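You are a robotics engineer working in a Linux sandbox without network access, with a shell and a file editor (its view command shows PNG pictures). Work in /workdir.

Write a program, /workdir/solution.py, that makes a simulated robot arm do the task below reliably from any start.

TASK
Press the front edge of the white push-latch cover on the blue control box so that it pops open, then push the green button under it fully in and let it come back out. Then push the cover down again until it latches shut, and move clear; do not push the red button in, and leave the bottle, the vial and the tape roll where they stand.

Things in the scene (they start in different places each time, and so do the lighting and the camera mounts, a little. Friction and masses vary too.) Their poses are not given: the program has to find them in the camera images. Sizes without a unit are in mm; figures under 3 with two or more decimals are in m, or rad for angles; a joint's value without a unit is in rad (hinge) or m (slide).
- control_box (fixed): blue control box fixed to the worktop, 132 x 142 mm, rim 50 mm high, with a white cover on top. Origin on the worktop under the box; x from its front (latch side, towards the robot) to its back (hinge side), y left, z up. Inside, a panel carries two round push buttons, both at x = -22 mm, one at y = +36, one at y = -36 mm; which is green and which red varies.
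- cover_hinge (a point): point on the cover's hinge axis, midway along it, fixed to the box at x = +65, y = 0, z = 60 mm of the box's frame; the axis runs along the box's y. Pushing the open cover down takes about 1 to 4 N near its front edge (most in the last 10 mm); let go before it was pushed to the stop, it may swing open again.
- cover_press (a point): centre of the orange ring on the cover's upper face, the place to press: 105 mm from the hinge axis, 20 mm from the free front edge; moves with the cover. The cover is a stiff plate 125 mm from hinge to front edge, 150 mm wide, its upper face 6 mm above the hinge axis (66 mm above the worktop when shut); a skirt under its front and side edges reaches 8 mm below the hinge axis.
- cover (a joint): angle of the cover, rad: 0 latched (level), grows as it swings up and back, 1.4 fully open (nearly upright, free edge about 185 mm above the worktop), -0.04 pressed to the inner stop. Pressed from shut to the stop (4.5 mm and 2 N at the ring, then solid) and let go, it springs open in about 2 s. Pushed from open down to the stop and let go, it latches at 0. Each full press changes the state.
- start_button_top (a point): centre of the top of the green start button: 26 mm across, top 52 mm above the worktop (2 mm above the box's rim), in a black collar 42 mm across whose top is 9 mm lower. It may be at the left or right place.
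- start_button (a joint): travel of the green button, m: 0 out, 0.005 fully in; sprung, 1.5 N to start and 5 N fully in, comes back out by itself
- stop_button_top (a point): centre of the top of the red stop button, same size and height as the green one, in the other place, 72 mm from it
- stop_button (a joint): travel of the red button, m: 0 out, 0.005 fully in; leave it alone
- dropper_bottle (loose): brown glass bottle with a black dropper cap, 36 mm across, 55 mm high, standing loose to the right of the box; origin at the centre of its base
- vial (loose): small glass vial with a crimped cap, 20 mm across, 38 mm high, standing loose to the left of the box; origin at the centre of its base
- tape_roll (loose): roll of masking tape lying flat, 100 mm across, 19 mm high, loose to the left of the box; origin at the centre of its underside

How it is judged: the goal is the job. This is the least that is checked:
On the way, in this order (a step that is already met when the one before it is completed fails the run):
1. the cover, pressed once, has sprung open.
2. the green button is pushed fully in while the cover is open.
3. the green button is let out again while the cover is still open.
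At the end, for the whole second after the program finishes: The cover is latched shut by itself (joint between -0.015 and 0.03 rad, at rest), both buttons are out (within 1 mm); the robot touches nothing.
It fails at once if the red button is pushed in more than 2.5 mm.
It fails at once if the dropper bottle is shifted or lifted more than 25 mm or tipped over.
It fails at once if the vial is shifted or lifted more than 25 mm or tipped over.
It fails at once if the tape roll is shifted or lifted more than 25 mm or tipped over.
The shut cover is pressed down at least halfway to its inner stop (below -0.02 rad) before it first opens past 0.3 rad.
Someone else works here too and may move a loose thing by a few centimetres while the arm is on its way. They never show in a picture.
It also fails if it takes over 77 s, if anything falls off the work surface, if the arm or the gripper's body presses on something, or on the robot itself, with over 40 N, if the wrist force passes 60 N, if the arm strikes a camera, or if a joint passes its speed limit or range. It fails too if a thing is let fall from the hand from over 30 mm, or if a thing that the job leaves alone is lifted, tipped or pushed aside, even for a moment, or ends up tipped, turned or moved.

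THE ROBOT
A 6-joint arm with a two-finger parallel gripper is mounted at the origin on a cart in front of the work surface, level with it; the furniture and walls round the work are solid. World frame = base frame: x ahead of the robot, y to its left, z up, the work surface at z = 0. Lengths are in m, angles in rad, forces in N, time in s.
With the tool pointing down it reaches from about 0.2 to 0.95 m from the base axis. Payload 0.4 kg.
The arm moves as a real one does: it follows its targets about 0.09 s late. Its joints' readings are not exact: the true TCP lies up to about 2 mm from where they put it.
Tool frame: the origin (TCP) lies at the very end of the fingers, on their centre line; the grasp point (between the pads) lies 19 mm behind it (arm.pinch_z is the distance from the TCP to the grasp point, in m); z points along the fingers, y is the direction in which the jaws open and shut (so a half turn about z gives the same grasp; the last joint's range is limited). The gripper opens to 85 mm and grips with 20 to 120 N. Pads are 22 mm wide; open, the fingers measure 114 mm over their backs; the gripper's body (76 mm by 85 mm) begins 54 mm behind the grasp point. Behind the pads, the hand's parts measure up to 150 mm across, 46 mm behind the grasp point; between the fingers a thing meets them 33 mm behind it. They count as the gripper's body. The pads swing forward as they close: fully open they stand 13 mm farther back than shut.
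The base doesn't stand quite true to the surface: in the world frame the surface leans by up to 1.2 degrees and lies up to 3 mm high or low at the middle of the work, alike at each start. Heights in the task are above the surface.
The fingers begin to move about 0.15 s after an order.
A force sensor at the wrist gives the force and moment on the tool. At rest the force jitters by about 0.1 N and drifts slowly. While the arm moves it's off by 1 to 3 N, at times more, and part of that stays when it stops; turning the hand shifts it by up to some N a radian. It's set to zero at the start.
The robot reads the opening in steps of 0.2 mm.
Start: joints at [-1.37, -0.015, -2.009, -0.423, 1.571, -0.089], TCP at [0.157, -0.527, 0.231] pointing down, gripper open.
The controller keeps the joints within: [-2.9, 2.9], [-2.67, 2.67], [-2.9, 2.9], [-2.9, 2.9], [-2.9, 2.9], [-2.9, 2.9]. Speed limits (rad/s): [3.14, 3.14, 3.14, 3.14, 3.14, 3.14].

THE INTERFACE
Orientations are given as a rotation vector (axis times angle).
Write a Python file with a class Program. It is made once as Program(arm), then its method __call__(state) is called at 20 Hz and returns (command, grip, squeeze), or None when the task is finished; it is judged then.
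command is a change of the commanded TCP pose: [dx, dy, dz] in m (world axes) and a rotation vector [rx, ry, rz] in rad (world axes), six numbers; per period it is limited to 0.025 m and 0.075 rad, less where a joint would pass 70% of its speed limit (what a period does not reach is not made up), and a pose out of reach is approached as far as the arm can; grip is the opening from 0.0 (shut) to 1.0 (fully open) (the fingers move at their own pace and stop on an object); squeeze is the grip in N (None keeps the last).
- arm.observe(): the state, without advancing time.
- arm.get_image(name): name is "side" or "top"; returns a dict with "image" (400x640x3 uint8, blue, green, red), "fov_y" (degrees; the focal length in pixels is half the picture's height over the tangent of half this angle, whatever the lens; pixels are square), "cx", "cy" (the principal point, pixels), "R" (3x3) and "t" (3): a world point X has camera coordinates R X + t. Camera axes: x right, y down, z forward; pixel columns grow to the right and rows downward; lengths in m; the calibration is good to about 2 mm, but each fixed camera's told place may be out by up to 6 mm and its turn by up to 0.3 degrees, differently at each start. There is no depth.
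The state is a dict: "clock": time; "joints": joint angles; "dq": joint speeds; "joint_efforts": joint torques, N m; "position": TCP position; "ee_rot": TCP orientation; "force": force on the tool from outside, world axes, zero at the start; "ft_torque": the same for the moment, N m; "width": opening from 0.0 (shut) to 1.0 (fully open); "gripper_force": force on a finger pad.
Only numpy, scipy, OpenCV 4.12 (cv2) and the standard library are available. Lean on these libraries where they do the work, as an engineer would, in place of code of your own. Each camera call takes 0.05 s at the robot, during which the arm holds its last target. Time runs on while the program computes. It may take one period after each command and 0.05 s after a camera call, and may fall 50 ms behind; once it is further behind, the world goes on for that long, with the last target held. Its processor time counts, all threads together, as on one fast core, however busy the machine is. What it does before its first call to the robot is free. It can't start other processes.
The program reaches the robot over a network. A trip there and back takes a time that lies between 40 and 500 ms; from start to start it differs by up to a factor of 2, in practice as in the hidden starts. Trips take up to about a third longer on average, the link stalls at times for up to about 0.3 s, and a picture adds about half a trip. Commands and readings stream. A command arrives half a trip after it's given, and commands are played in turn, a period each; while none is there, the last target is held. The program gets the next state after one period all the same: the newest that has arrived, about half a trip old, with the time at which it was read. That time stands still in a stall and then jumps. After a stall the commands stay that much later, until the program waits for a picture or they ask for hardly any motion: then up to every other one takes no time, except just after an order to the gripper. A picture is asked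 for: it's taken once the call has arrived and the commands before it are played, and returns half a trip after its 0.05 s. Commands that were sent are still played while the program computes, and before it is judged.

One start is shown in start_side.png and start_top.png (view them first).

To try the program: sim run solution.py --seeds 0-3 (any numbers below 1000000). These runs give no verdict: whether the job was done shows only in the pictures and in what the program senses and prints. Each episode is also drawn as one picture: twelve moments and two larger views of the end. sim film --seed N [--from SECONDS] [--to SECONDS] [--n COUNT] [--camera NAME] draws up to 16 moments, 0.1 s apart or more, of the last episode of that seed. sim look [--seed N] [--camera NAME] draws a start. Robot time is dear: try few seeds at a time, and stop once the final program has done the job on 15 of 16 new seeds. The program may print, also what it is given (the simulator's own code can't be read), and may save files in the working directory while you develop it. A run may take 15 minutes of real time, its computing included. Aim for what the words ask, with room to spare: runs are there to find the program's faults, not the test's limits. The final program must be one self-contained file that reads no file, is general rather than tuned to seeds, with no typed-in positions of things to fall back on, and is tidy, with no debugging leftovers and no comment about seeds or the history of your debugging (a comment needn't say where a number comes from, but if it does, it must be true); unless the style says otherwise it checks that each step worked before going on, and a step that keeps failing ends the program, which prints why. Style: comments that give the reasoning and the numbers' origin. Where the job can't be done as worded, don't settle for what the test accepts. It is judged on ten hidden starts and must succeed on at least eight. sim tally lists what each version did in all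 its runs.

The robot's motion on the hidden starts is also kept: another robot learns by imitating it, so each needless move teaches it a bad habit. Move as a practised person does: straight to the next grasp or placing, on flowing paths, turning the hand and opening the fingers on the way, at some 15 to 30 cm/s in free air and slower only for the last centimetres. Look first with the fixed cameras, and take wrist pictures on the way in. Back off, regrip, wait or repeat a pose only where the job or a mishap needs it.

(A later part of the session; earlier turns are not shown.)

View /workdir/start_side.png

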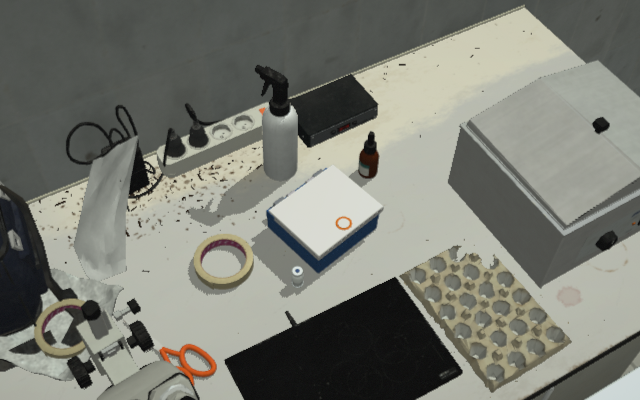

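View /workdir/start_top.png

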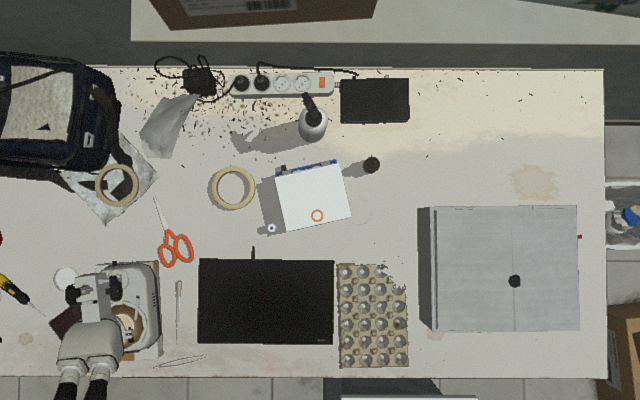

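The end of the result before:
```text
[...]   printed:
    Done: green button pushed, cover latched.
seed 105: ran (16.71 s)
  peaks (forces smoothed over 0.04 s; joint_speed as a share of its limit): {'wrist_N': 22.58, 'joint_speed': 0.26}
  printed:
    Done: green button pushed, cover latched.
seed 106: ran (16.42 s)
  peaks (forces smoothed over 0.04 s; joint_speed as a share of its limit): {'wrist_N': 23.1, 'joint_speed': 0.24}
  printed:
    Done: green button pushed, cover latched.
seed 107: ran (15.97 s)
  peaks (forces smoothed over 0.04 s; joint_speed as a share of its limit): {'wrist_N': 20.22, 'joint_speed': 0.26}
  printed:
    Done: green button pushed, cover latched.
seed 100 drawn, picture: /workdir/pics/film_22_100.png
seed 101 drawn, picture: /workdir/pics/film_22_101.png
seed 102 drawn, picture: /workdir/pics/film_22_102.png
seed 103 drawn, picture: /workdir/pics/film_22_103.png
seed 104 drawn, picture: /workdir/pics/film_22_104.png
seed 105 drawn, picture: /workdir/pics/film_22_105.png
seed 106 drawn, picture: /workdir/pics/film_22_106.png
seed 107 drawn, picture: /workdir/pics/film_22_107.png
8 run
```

```bash
cd /workdir; sim run solution.py --seeds 108-115 | grep -v drawn; python3 - <<'E'
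import cv2,glob,numpy as np
for k,rng in enumerate((range(100,108),range(108,116))):
    rows=[]
    for s in rng:
        im=cv2.imread(glob.glob(f'pics/film_*_{s}.png')[0])
        t=[im[225*(i//4):225*(i//4)+225,300*(i%4):300*(i%4)+300][40:170,70:240] for i in (0,4,6,7,8,11)]
        t=[cv2.resize(x,(275,210),interpolation=cv2.INTER_CUBIC) for x in t]+[im[800:1010,200:460]]
        r=np.hstack(t);cv2.putText(r,str(s),(2,20),0,.7,(0,255,255),2);rows.append(r)
    cv2.imwrite('ab'[k]+'.png',np.vstack(rows))
E
```

View /workdir/a.png

View /workdir/b.png

```text
seed 108: ran (16.42 s)
  peaks (forces smoothed over 0.04 s; joint_speed as a share of its limit): {'wrist_N': 17.16, 'joint_speed': 0.24}
  printed:
    Done: green button pushed, cover latched.
seed 109: ran (16.22 s)
  peaks (forces smoothed over 0.04 s; joint_speed as a share of its limit): {'wrist_N': 24.48, 'joint_speed': 0.24}
  printed:
    Done: green button pushed, cover latched.
seed 110: ran (16.19 s)
  peaks (forces smoothed over 0.04 s; joint_speed as a share of its limit): {'wrist_N': 26.12, 'joint_speed': 0.24}
  printed:
    Done: green button pushed, cover latched.
seed 111: ran (15.65 s)
  peaks (forces smoothed over 0.04 s; joint_speed as a share of its limit): {'wrist_N': 28.99, 'joint_speed': 0.27}
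  printed:
    Done: green button pushed, cover latched.
seed 112: ran (16.17 s)
  peaks (forces smoothed over 0.04 s; joint_speed as a share of its limit): {'wrist_N': 23.49, 'joint_speed': 0.24}
  printed:
    Done: green button pushed, cover latched.
seed 113: ran (16.42 s)
  peaks (forces smoothed over 0.04 s; joint_speed as a share of its limit): {'wrist_N': 22.72, 'joint_speed': 0.26}
  printed:
    Done: green button pushed, cover latched.
seed 114: ran (15.4 s)
  peaks (forces smoothed over 0.04 s; joint_speed as a share of its limit): {'wrist_N': 27.11, 'joint_speed': 0.27}
  printed:
    Done: green button pushed, cover latched.
seed 115: ran (16.37 s)
  peaks (forces smoothed over 0.04 s; joint_speed as a share of its limit): {'wrist_N': 22.24, 'joint_speed': 0.24}
  printed:
    Done: green button pushed, cover latched.
8 run
```

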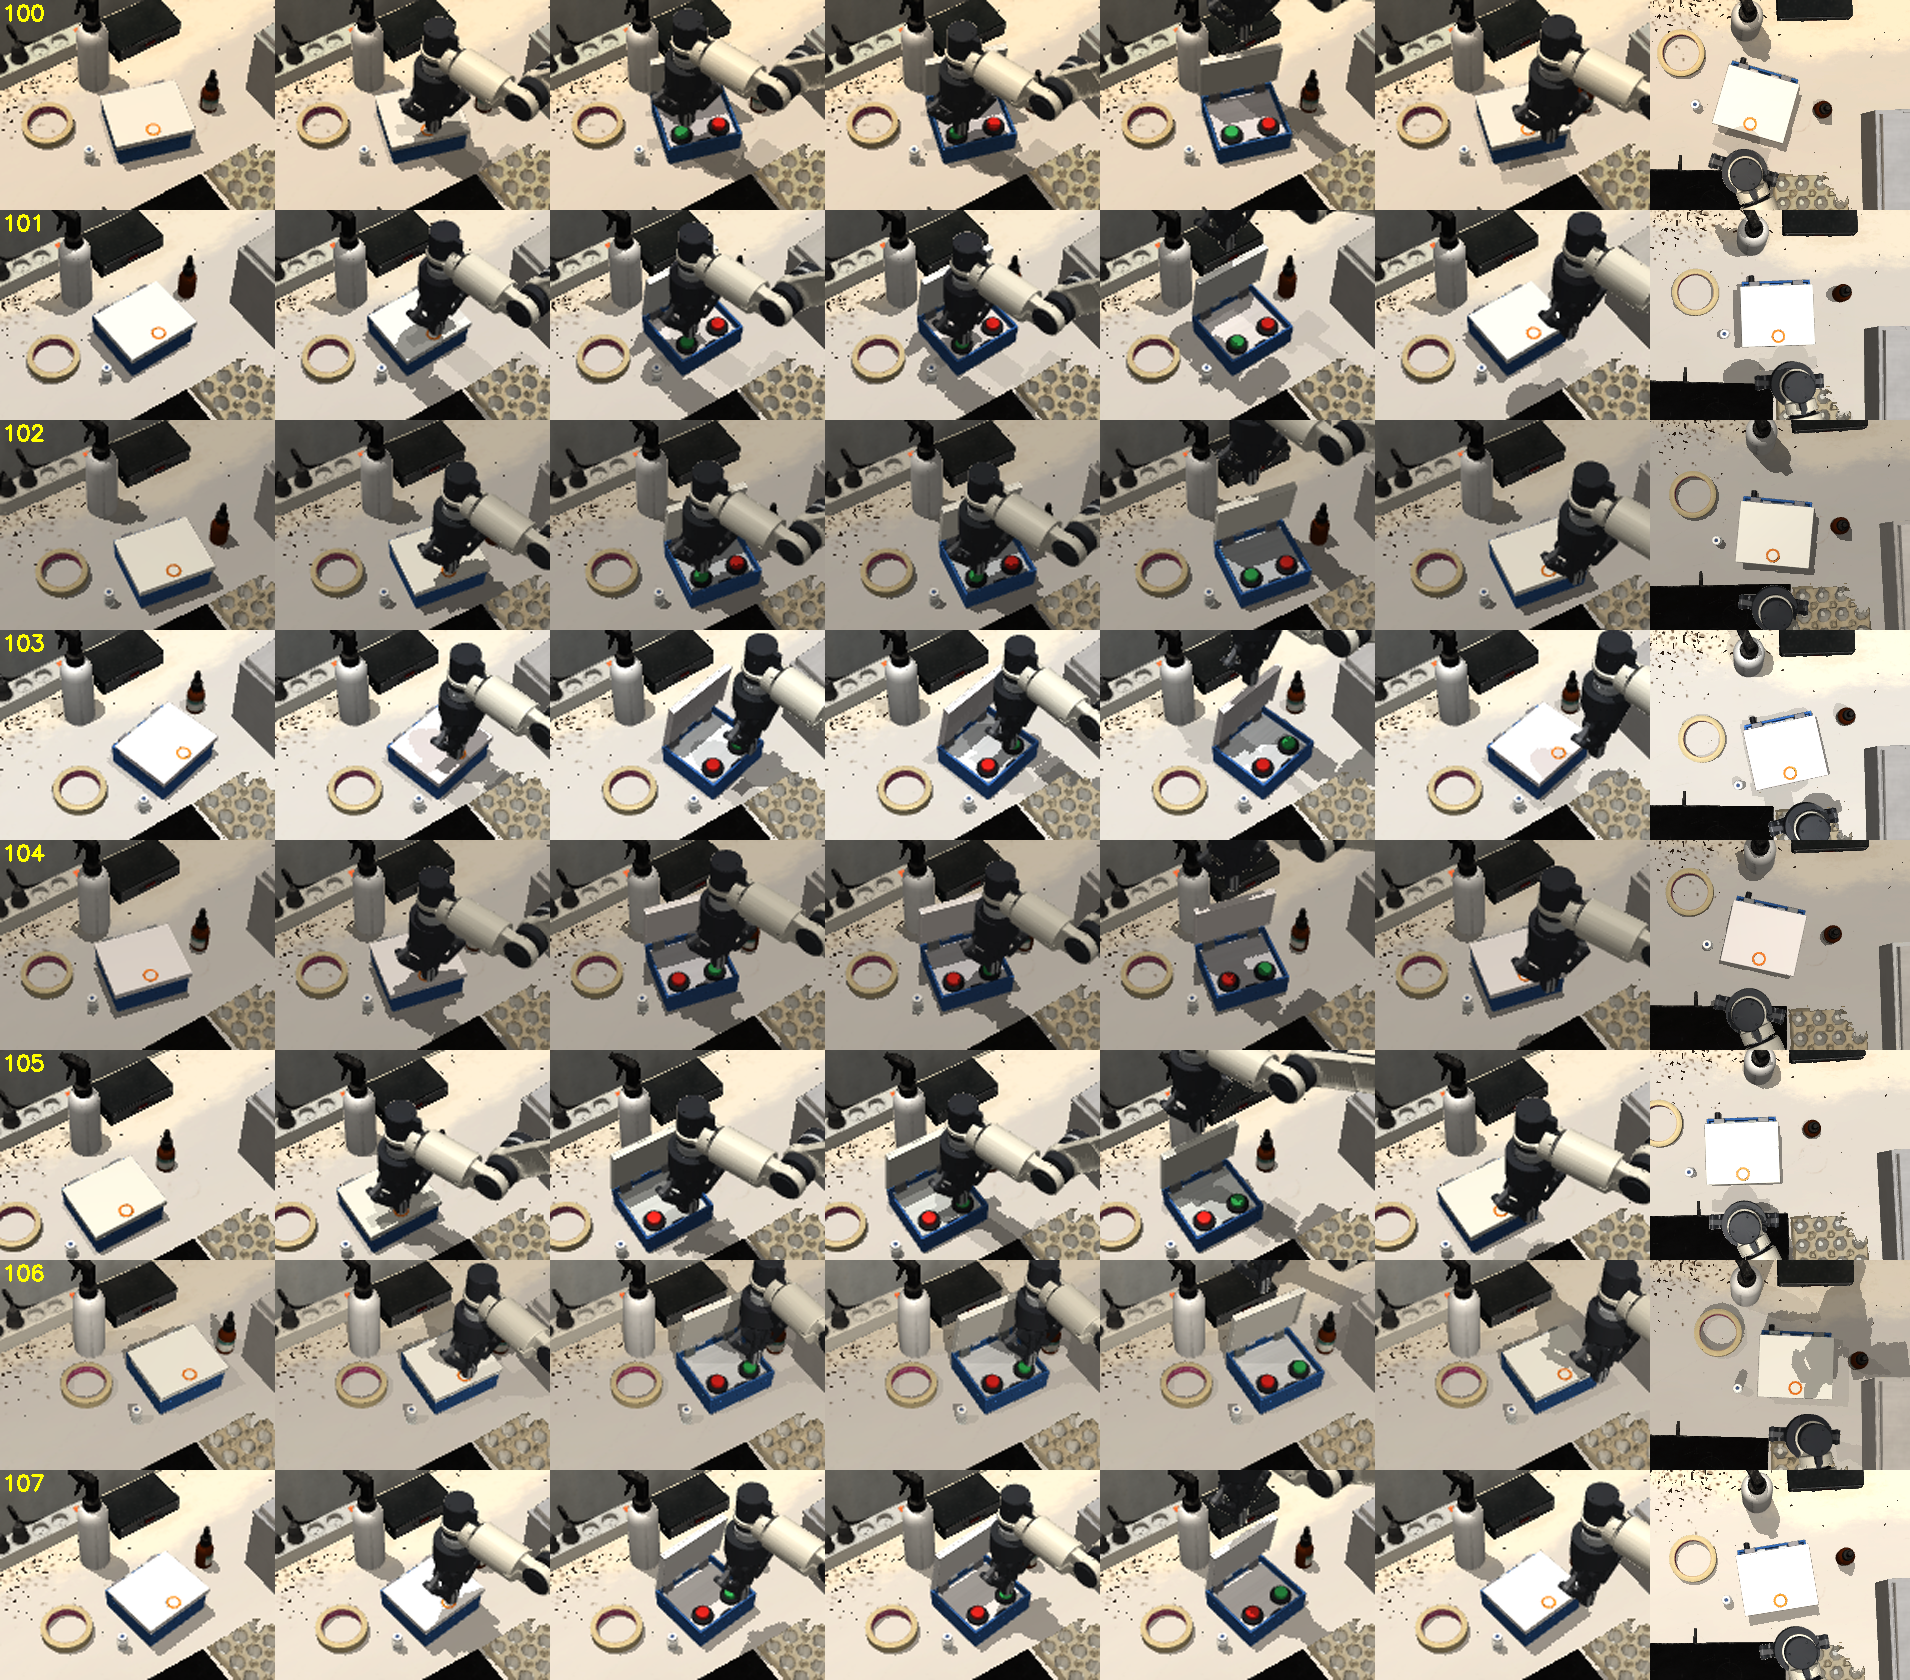

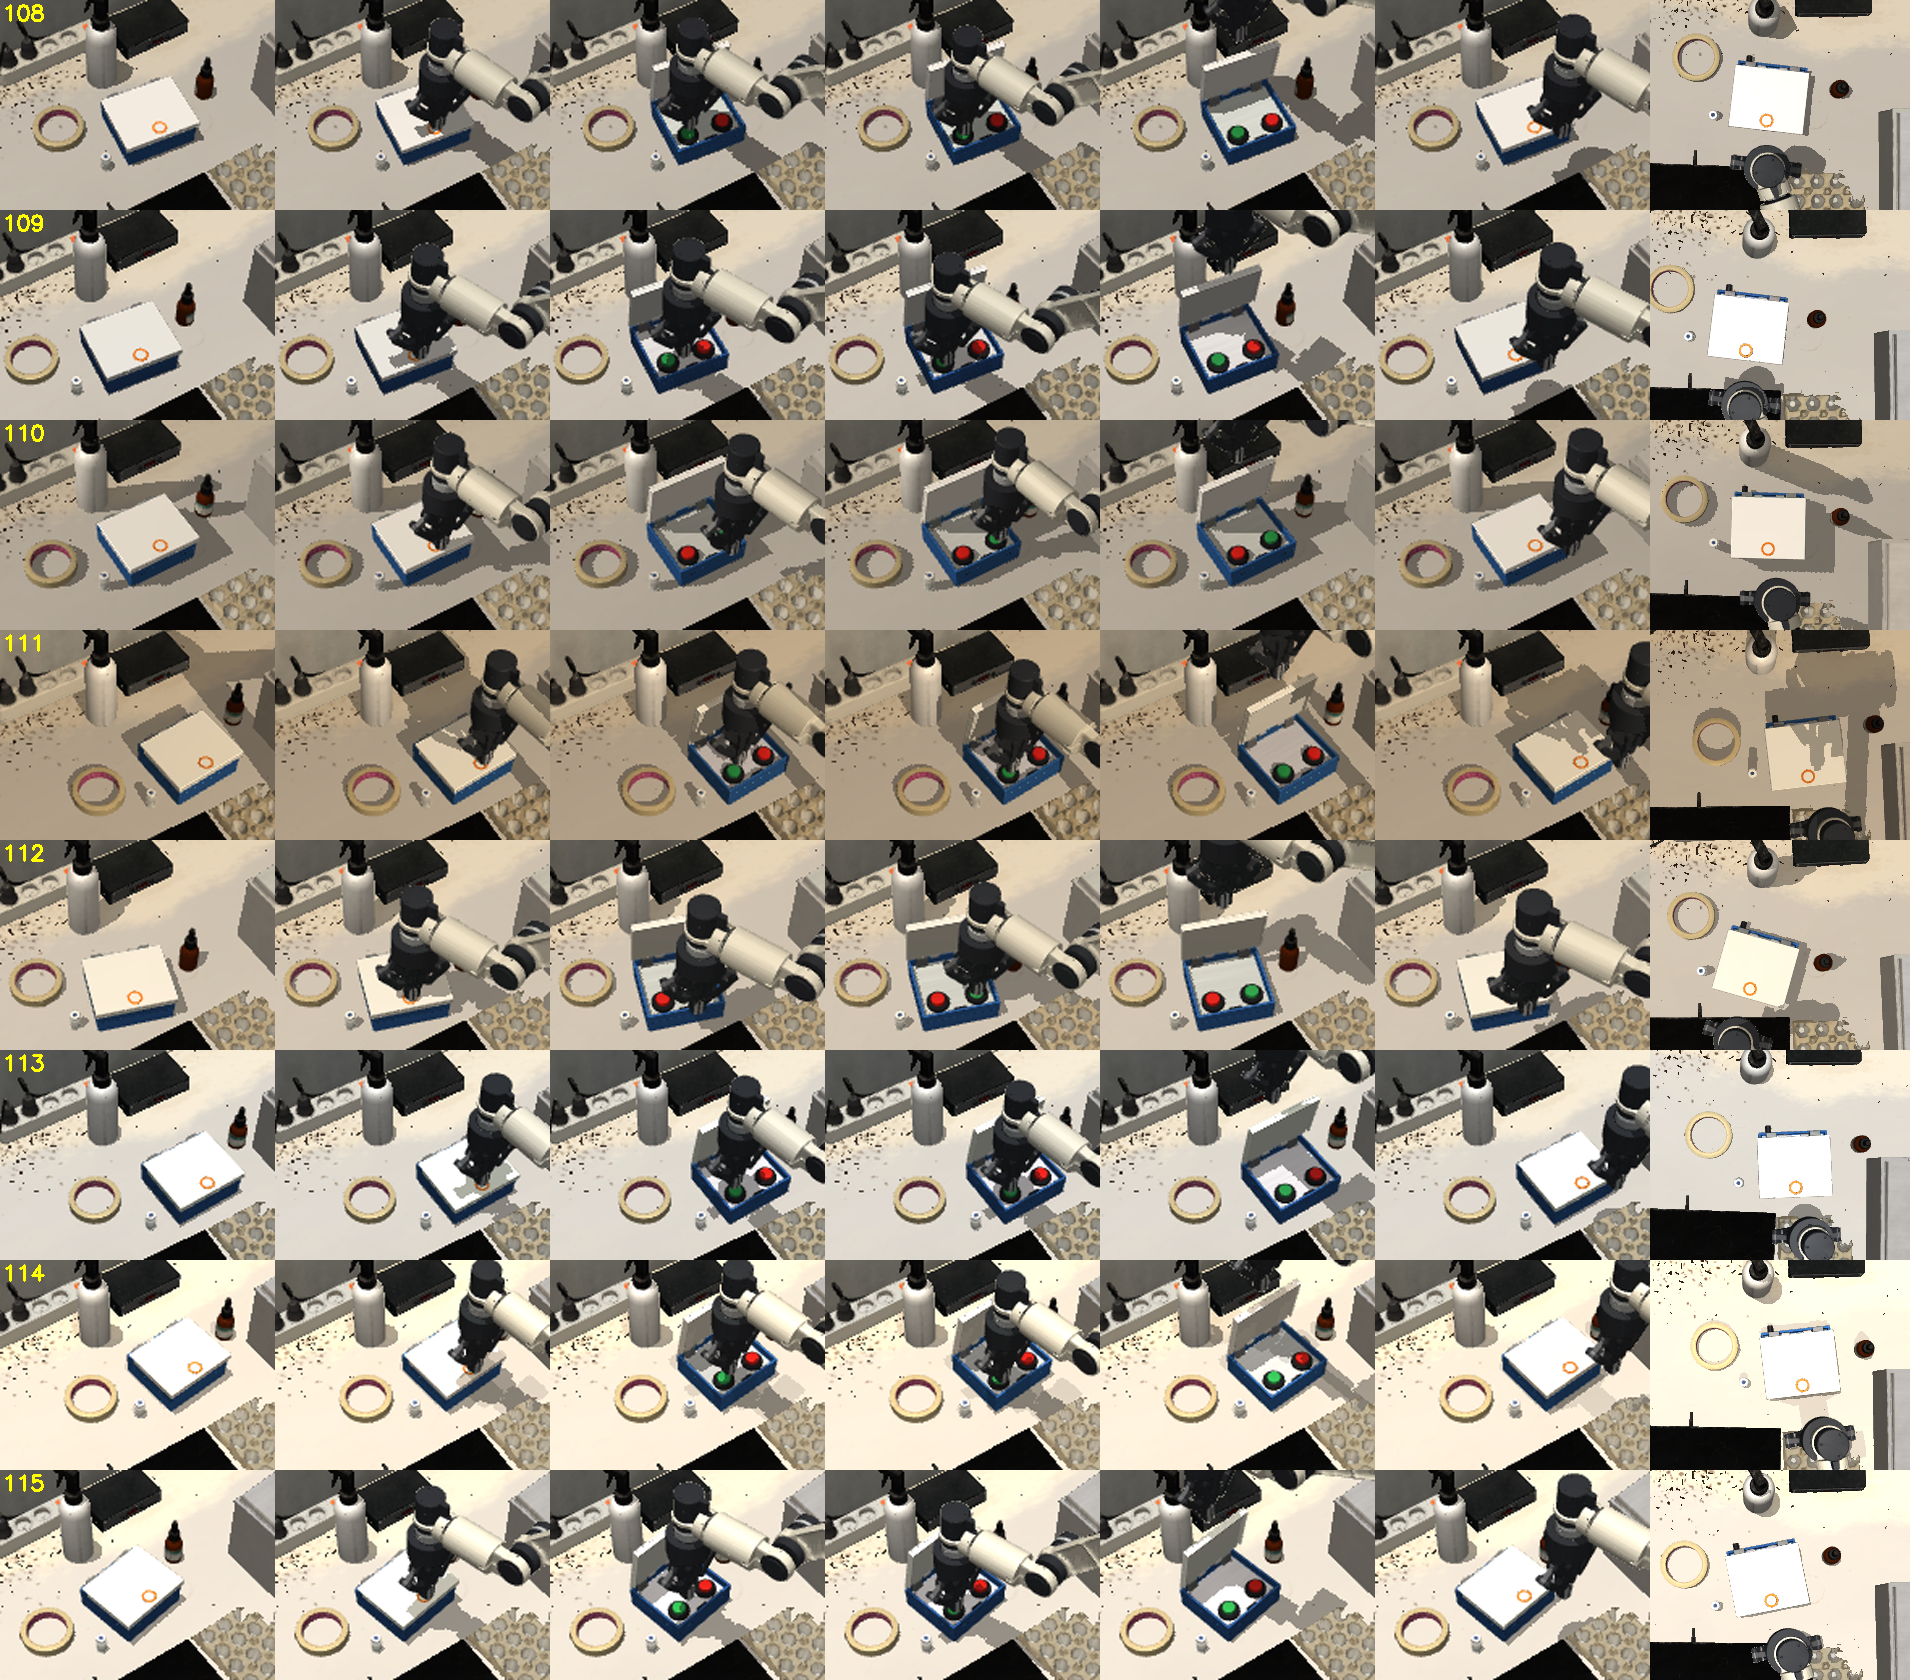

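```bash
cd /workdir; mkdir -p dev && mv grab.py e1.py vis.py u.py t.py p1.py tail.py dev.py fault.py g.log a.png b.png data dev/; rm -rf __pycache__; sim tally; sed -n 215,420p solution.py
```

```text
version 1, grab.py: 8 runs, on seeds 0-7; peak wrist force 0 N, highest fall 0 mm, largest shift of a thing to be left alone 0 mm
version 2, e1.py: 1 runs, on seeds 0; peak wrist force 23 N, highest fall 0 mm, largest shift of a thing to be left alone 0 mm
version 3, dev.py: 4 runs, on seeds 0-3; peak wrist force 24 N, highest fall 0 mm, largest shift of a thing to be left alone 0 mm
version 4, fault.py: 1 runs, on seeds 4; peak wrist force 19 N, highest fall 0 mm, largest shift of a thing to be left alone 0 mm
version 5, solution.py as it stands: 16 runs, on seeds 100-115; peak wrist force 29 N, highest fall 0 mm, largest shift of a thing to be left alone 0 mm
        limit = np.minimum(limit, CREEP_SPEED + (s[-1] - s) / TAPER_TIME)
    else:
        limit[-1] = 0.0
    # v^2 may change by at most 2 a ds, looking both back and ahead.
    ramp = 2 * ACCELERATION * s
    after = np.minimum.accumulate(limit ** 2 - ramp) + ramp
    before = np.minimum.accumulate((limit ** 2 + ramp)[::-1])[::-1] - ramp
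    v = np.sqrt(np.maximum(np.minimum(after, before), 0.0))
    times = np.r_[0.0, np.cumsum(2 * np.diff(s) / (v[1:] + v[:-1]))]
    ticks = np.linspace(0, times[-1], int(np.ceil(times[-1] / PERIOD)) + 1)[1:]
    return curve(np.interp(ticks, times, u))


def closing_arc():
    """Box-frame TCP points that take the cover from open to level, ending over the ring.

    With the hand upright, the fingertips' edge nearest the robot does the pushing.
    It meets the cover level with the ring, 20 mm below the free edge, and slides
    outwards by half a pad, which leaves the tips centred on the ring.
    """
    angles = np.linspace(COVER_OPEN, 0.0, 8)
    along = RING_ARM + PAD_HALF_WIDTH * (1 - angles / COVER_OPEN)
    return on_cover(angles, along, 0.0, COVER_FACE) + [PAD_HALF_WIDTH, 0.0, 0.0]


class Program:
    """The job is one generator, which yields a command each period."""

    def __init__(self, arm):
        self.arm = arm
        self.state = None
        self.target = None          # commanded TCP position, in the readings' terms
        self.highest = -np.inf      # highest TCP reading so far
        self.free_force = np.zeros(3)
        self.box = None             # best estimate, to move by
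        self.seen = None            # the box as the top and the side camera have it
        self.job = self.run()

    def __call__(self, state):
        self.state = state
        self.highest = max(self.highest, state["position"][2])
        command = next(self.job, None)
        # The fingers shut on the way to the box and stay shut; 40 N holds them firm.
        return None if command is None else (command, 0.0, 40.0)

    def run(self):
        self.target = np.array(self.state["position"])
        try:
            self.locate_box()
            yield from self.go_to_box()
            button = yield from self.open_cover()
            yield from self.push_button(button)
            yield from self.shut_cover()
            print("Done: green button pushed, cover latched.")
        except Failure as failure:
            print(f"Stopped: {failure}")
            if self.box is not None:
                # Take any load off by ending just above where the hand really is.
                goal = self.state["position"] + 0.02 * UP
                for point in timed_path([self.target, goal], COVER_SPEED, landing=False):
                    yield self.step(point)

    # ---- The steps of the job ----

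    def locate_box(self):
        for _ in range(TRIES):
            self.seen = find_box([self.look("top"), self.look("side")])
            if self.seen:
                # The side camera looks down at about 50 degrees, which stretches its
                # errors and adds the doubt about the height, so it counts for less.
                top, side = self.seen
                self.box = Box(0.6 * top.ring + 0.4 * side.ring, top.yaw)
                return
        raise Failure("the cameras do not show a shut cover with an orange ring.")

    def go_to_box(self):
        """One arch over the clutter to just above the ring, turning the hand on the way."""
        start, goal = self.target, self.box.ring + HEIGHT_DOUBT * UP
        cruise = start + np.array([0.15, 0.35, 0.55, 0.75, 0.97])[:, None] * (goal - start)
        cruise[:, 2] = CRUISE_HEIGHT
        hand = self.box.turn * Rotation.from_euler("x", np.pi)
        turn = (hand * Rotation.from_rotvec(self.state["ee_rot"]).inv()).as_rotvec()
        yield from self.follow([*cruise, goal + 0.10 * UP, goal], FREE_SPEED, landing=True, turn=turn)
        # Commands are relative, and the controller's first target was measured to lie some
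        # 3 mm off the first reading. On the level stretch the lag does not affect the
        # height, so the difference there gives the offset to about 1 mm, for the presses.
        self.target[2] += self.highest - max(CRUISE_HEIGHT, start[2])

    def open_cover(self):
        """Press the ring until the cover is up; return the green button's top (box frame)."""
        for attempt in range(TRIES):
            if attempt:
                yield from self.land_on(self.box.ring + 0.002 * UP)
                yield from self.press(self.box.ring[2] - COVER_STROKE)
            else:
                stop = yield from self.press(RING[2] - COVER_STROKE + HEIGHT_DOUBT, seek=True)
                self.box.ring[2] = stop + COVER_STROKE  # every later height follows from this
            yield from self.draw_back(WAIT_SPOT)
            # Pressing on a cover that is only slow to rise would latch it again.
            button = yield from self.watch_cover(patience=1.0)
            if button is not None:
                return button
        raise Failure(f"the cover stayed shut after {TRIES} presses.")

    def push_button(self, button):
        """Push the button onto its stop; the caller's next move lets it out."""
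        stop = self.box.world(button)[2] - BUTTON_STROKE
        # A miss would come from a camera's error, so further tries trust each one alone.
        for box in [self.box, *self.seen]:
            above = np.r_[box.world(button)[:2], stop + BUTTON_STROKE + 0.002]
            yield from self.land_on(above)
            reached = yield from self.press(stop)
            if abs(reached - stop) < STOP_TOLERANCE:
                return
        raise Failure(f"the green button was not pushed home: the fingers stopped "
                      f"{1000 * (reached - stop):+.1f} mm from its stop.")

    def shut_cover(self):
        """Rise, reach over the cover, swing it down onto its stop and see that it stays."""
        stop = self.box.ring[2] - COVER_STROKE
        # The open cover's edge spans x = 0.036 to 0.050 at z = 0.184. This loop keeps the
        # fingertips some 10 mm from it, the most the cameras should be out, and goes no
        # farther back than that because a spray bottle stands behind the box.
        loop = [[-0.015, 0.0, 0.205], [0.035, 0.0, 0.214], [0.080, 0.0, 0.208], [0.080, 0.0, 0.166]]
        swing = self.box.world(np.vstack([loop, closing_arc()]))
        for _ in range(TRIES):
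            rise = [self.target + 0.03 * UP, self.target + 0.09 * UP]
            yield from self.follow([*rise, *swing], COVER_SPEED, landing=True)
            # The cover is already pushing back, so the force cannot be zeroed here.
            reached = yield from self.press(stop, zero=False)
            yield from self.draw_back(CLEAR_SPOT)
            # Drawing back has taken most of a second: an unlatched cover is well up by now.
            if (yield from self.watch_cover(patience=0.0)) is None:
                return
        raise Failure(f"the cover sprang open again {TRIES} times; the last push ended "
                      f"{1000 * (reached - stop):+.1f} mm from its stop.")

    # ---- Looking ----

    def look(self, camera):
        return View(self.arm.get_image(camera))

    def watch_cover(self, patience):
        """Watch the released cover from above.

        Returns the green button's top once the cover is open, or None if it is
        still shut after `patience` seconds.
        """
        began = self.state["clock"]
        while (waited := self.state["clock"] - began) < OPENING_TIME:
            view = self.look("top")
            if waited >= patience and cover_is_shut(view, self.seen[0]):
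                return None
            button = green_button(view, self.seen[0])
            if button is not None and cover_is_open(view, self.seen[0]):
                return button
            yield self.step(self.target)
        raise Failure("the cover shows neither shut nor fully open over a green and a red button.")

    # ---- Moving ----

    def step(self, point, turn=(0.0, 0.0, 0.0)):
        command = np.r_[point - self.target, turn]
        self.target = np.array(point)
        return command

    def follow(self, controls, speed, landing, turn=np.zeros(3)):
        """Move from the present target along `controls`, turning the hand by `turn`."""
        start = self.target
        points = timed_path([start, *controls], speed, landing)
        # The turn eases in and out, and is over before the last fifth of the move.
        phase = np.minimum(np.linspace(0, 1.25, len(points) + 1), 1.0)
        for point, share in zip(points, np.diff(0.5 - 0.5 * np.cos(np.pi * phase))):
            # Near the start the readings may still show the press before.
            under_way = np.linalg.norm(self.state["position"] - start) > 0.01
            if under_way and np.linalg.norm(self.state["force"] - self.free_force) > BUMP_FORCE:
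                raise Failure("the hand ran into something.")
            yield self.step(point, share * turn)

    def land_on(self, goal):
        """Swing over to `goal`, arriving from straight above."""
        over = np.array([self.target, goal])
        over[0, :2] += 0.4 * (goal - self.target)[:2]
        over[:, 2] = max(self.target[2], goal[2] + 0.04)
        yield from self.follow([*over, goal + 0.02 * UP, goal], FREE_SPEED, landing=True)

    def draw_back(self, spot):
        """Lift off the cover, so as not to drag on it, and curve out of its swing."""
        yield from self.follow([self.target + 0.025 * UP, self.box.world(spot)], FREE_SPEED, landing=False)

    def press(self, stop, seek=False, zero=True):
        """Creep down until something solid is felt; return the height read there.

        The target may go as far as `stop` unchecked, and beyond only a short lead
        ahead of the reading. With `seek`, `stop` is merely the highest that the
        cover's stop can be, and is put right when the cover is touched.
        """
        top = untouched = self.target[2]
        forces = deque(maxlen=5)
        lead = SEEK_LEAD if seek else PRESS_LEAD
        deadline = self.state["clock"] + 6.0    # the longest search takes about 2 s
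        while self.state["clock"] < deadline:
            height = self.state["position"][2]
            # The sensor keeps an offset from each move: zero it while still in the air.
            if zero and height > top - 0.001:
                forces.append(self.state["force"])
```

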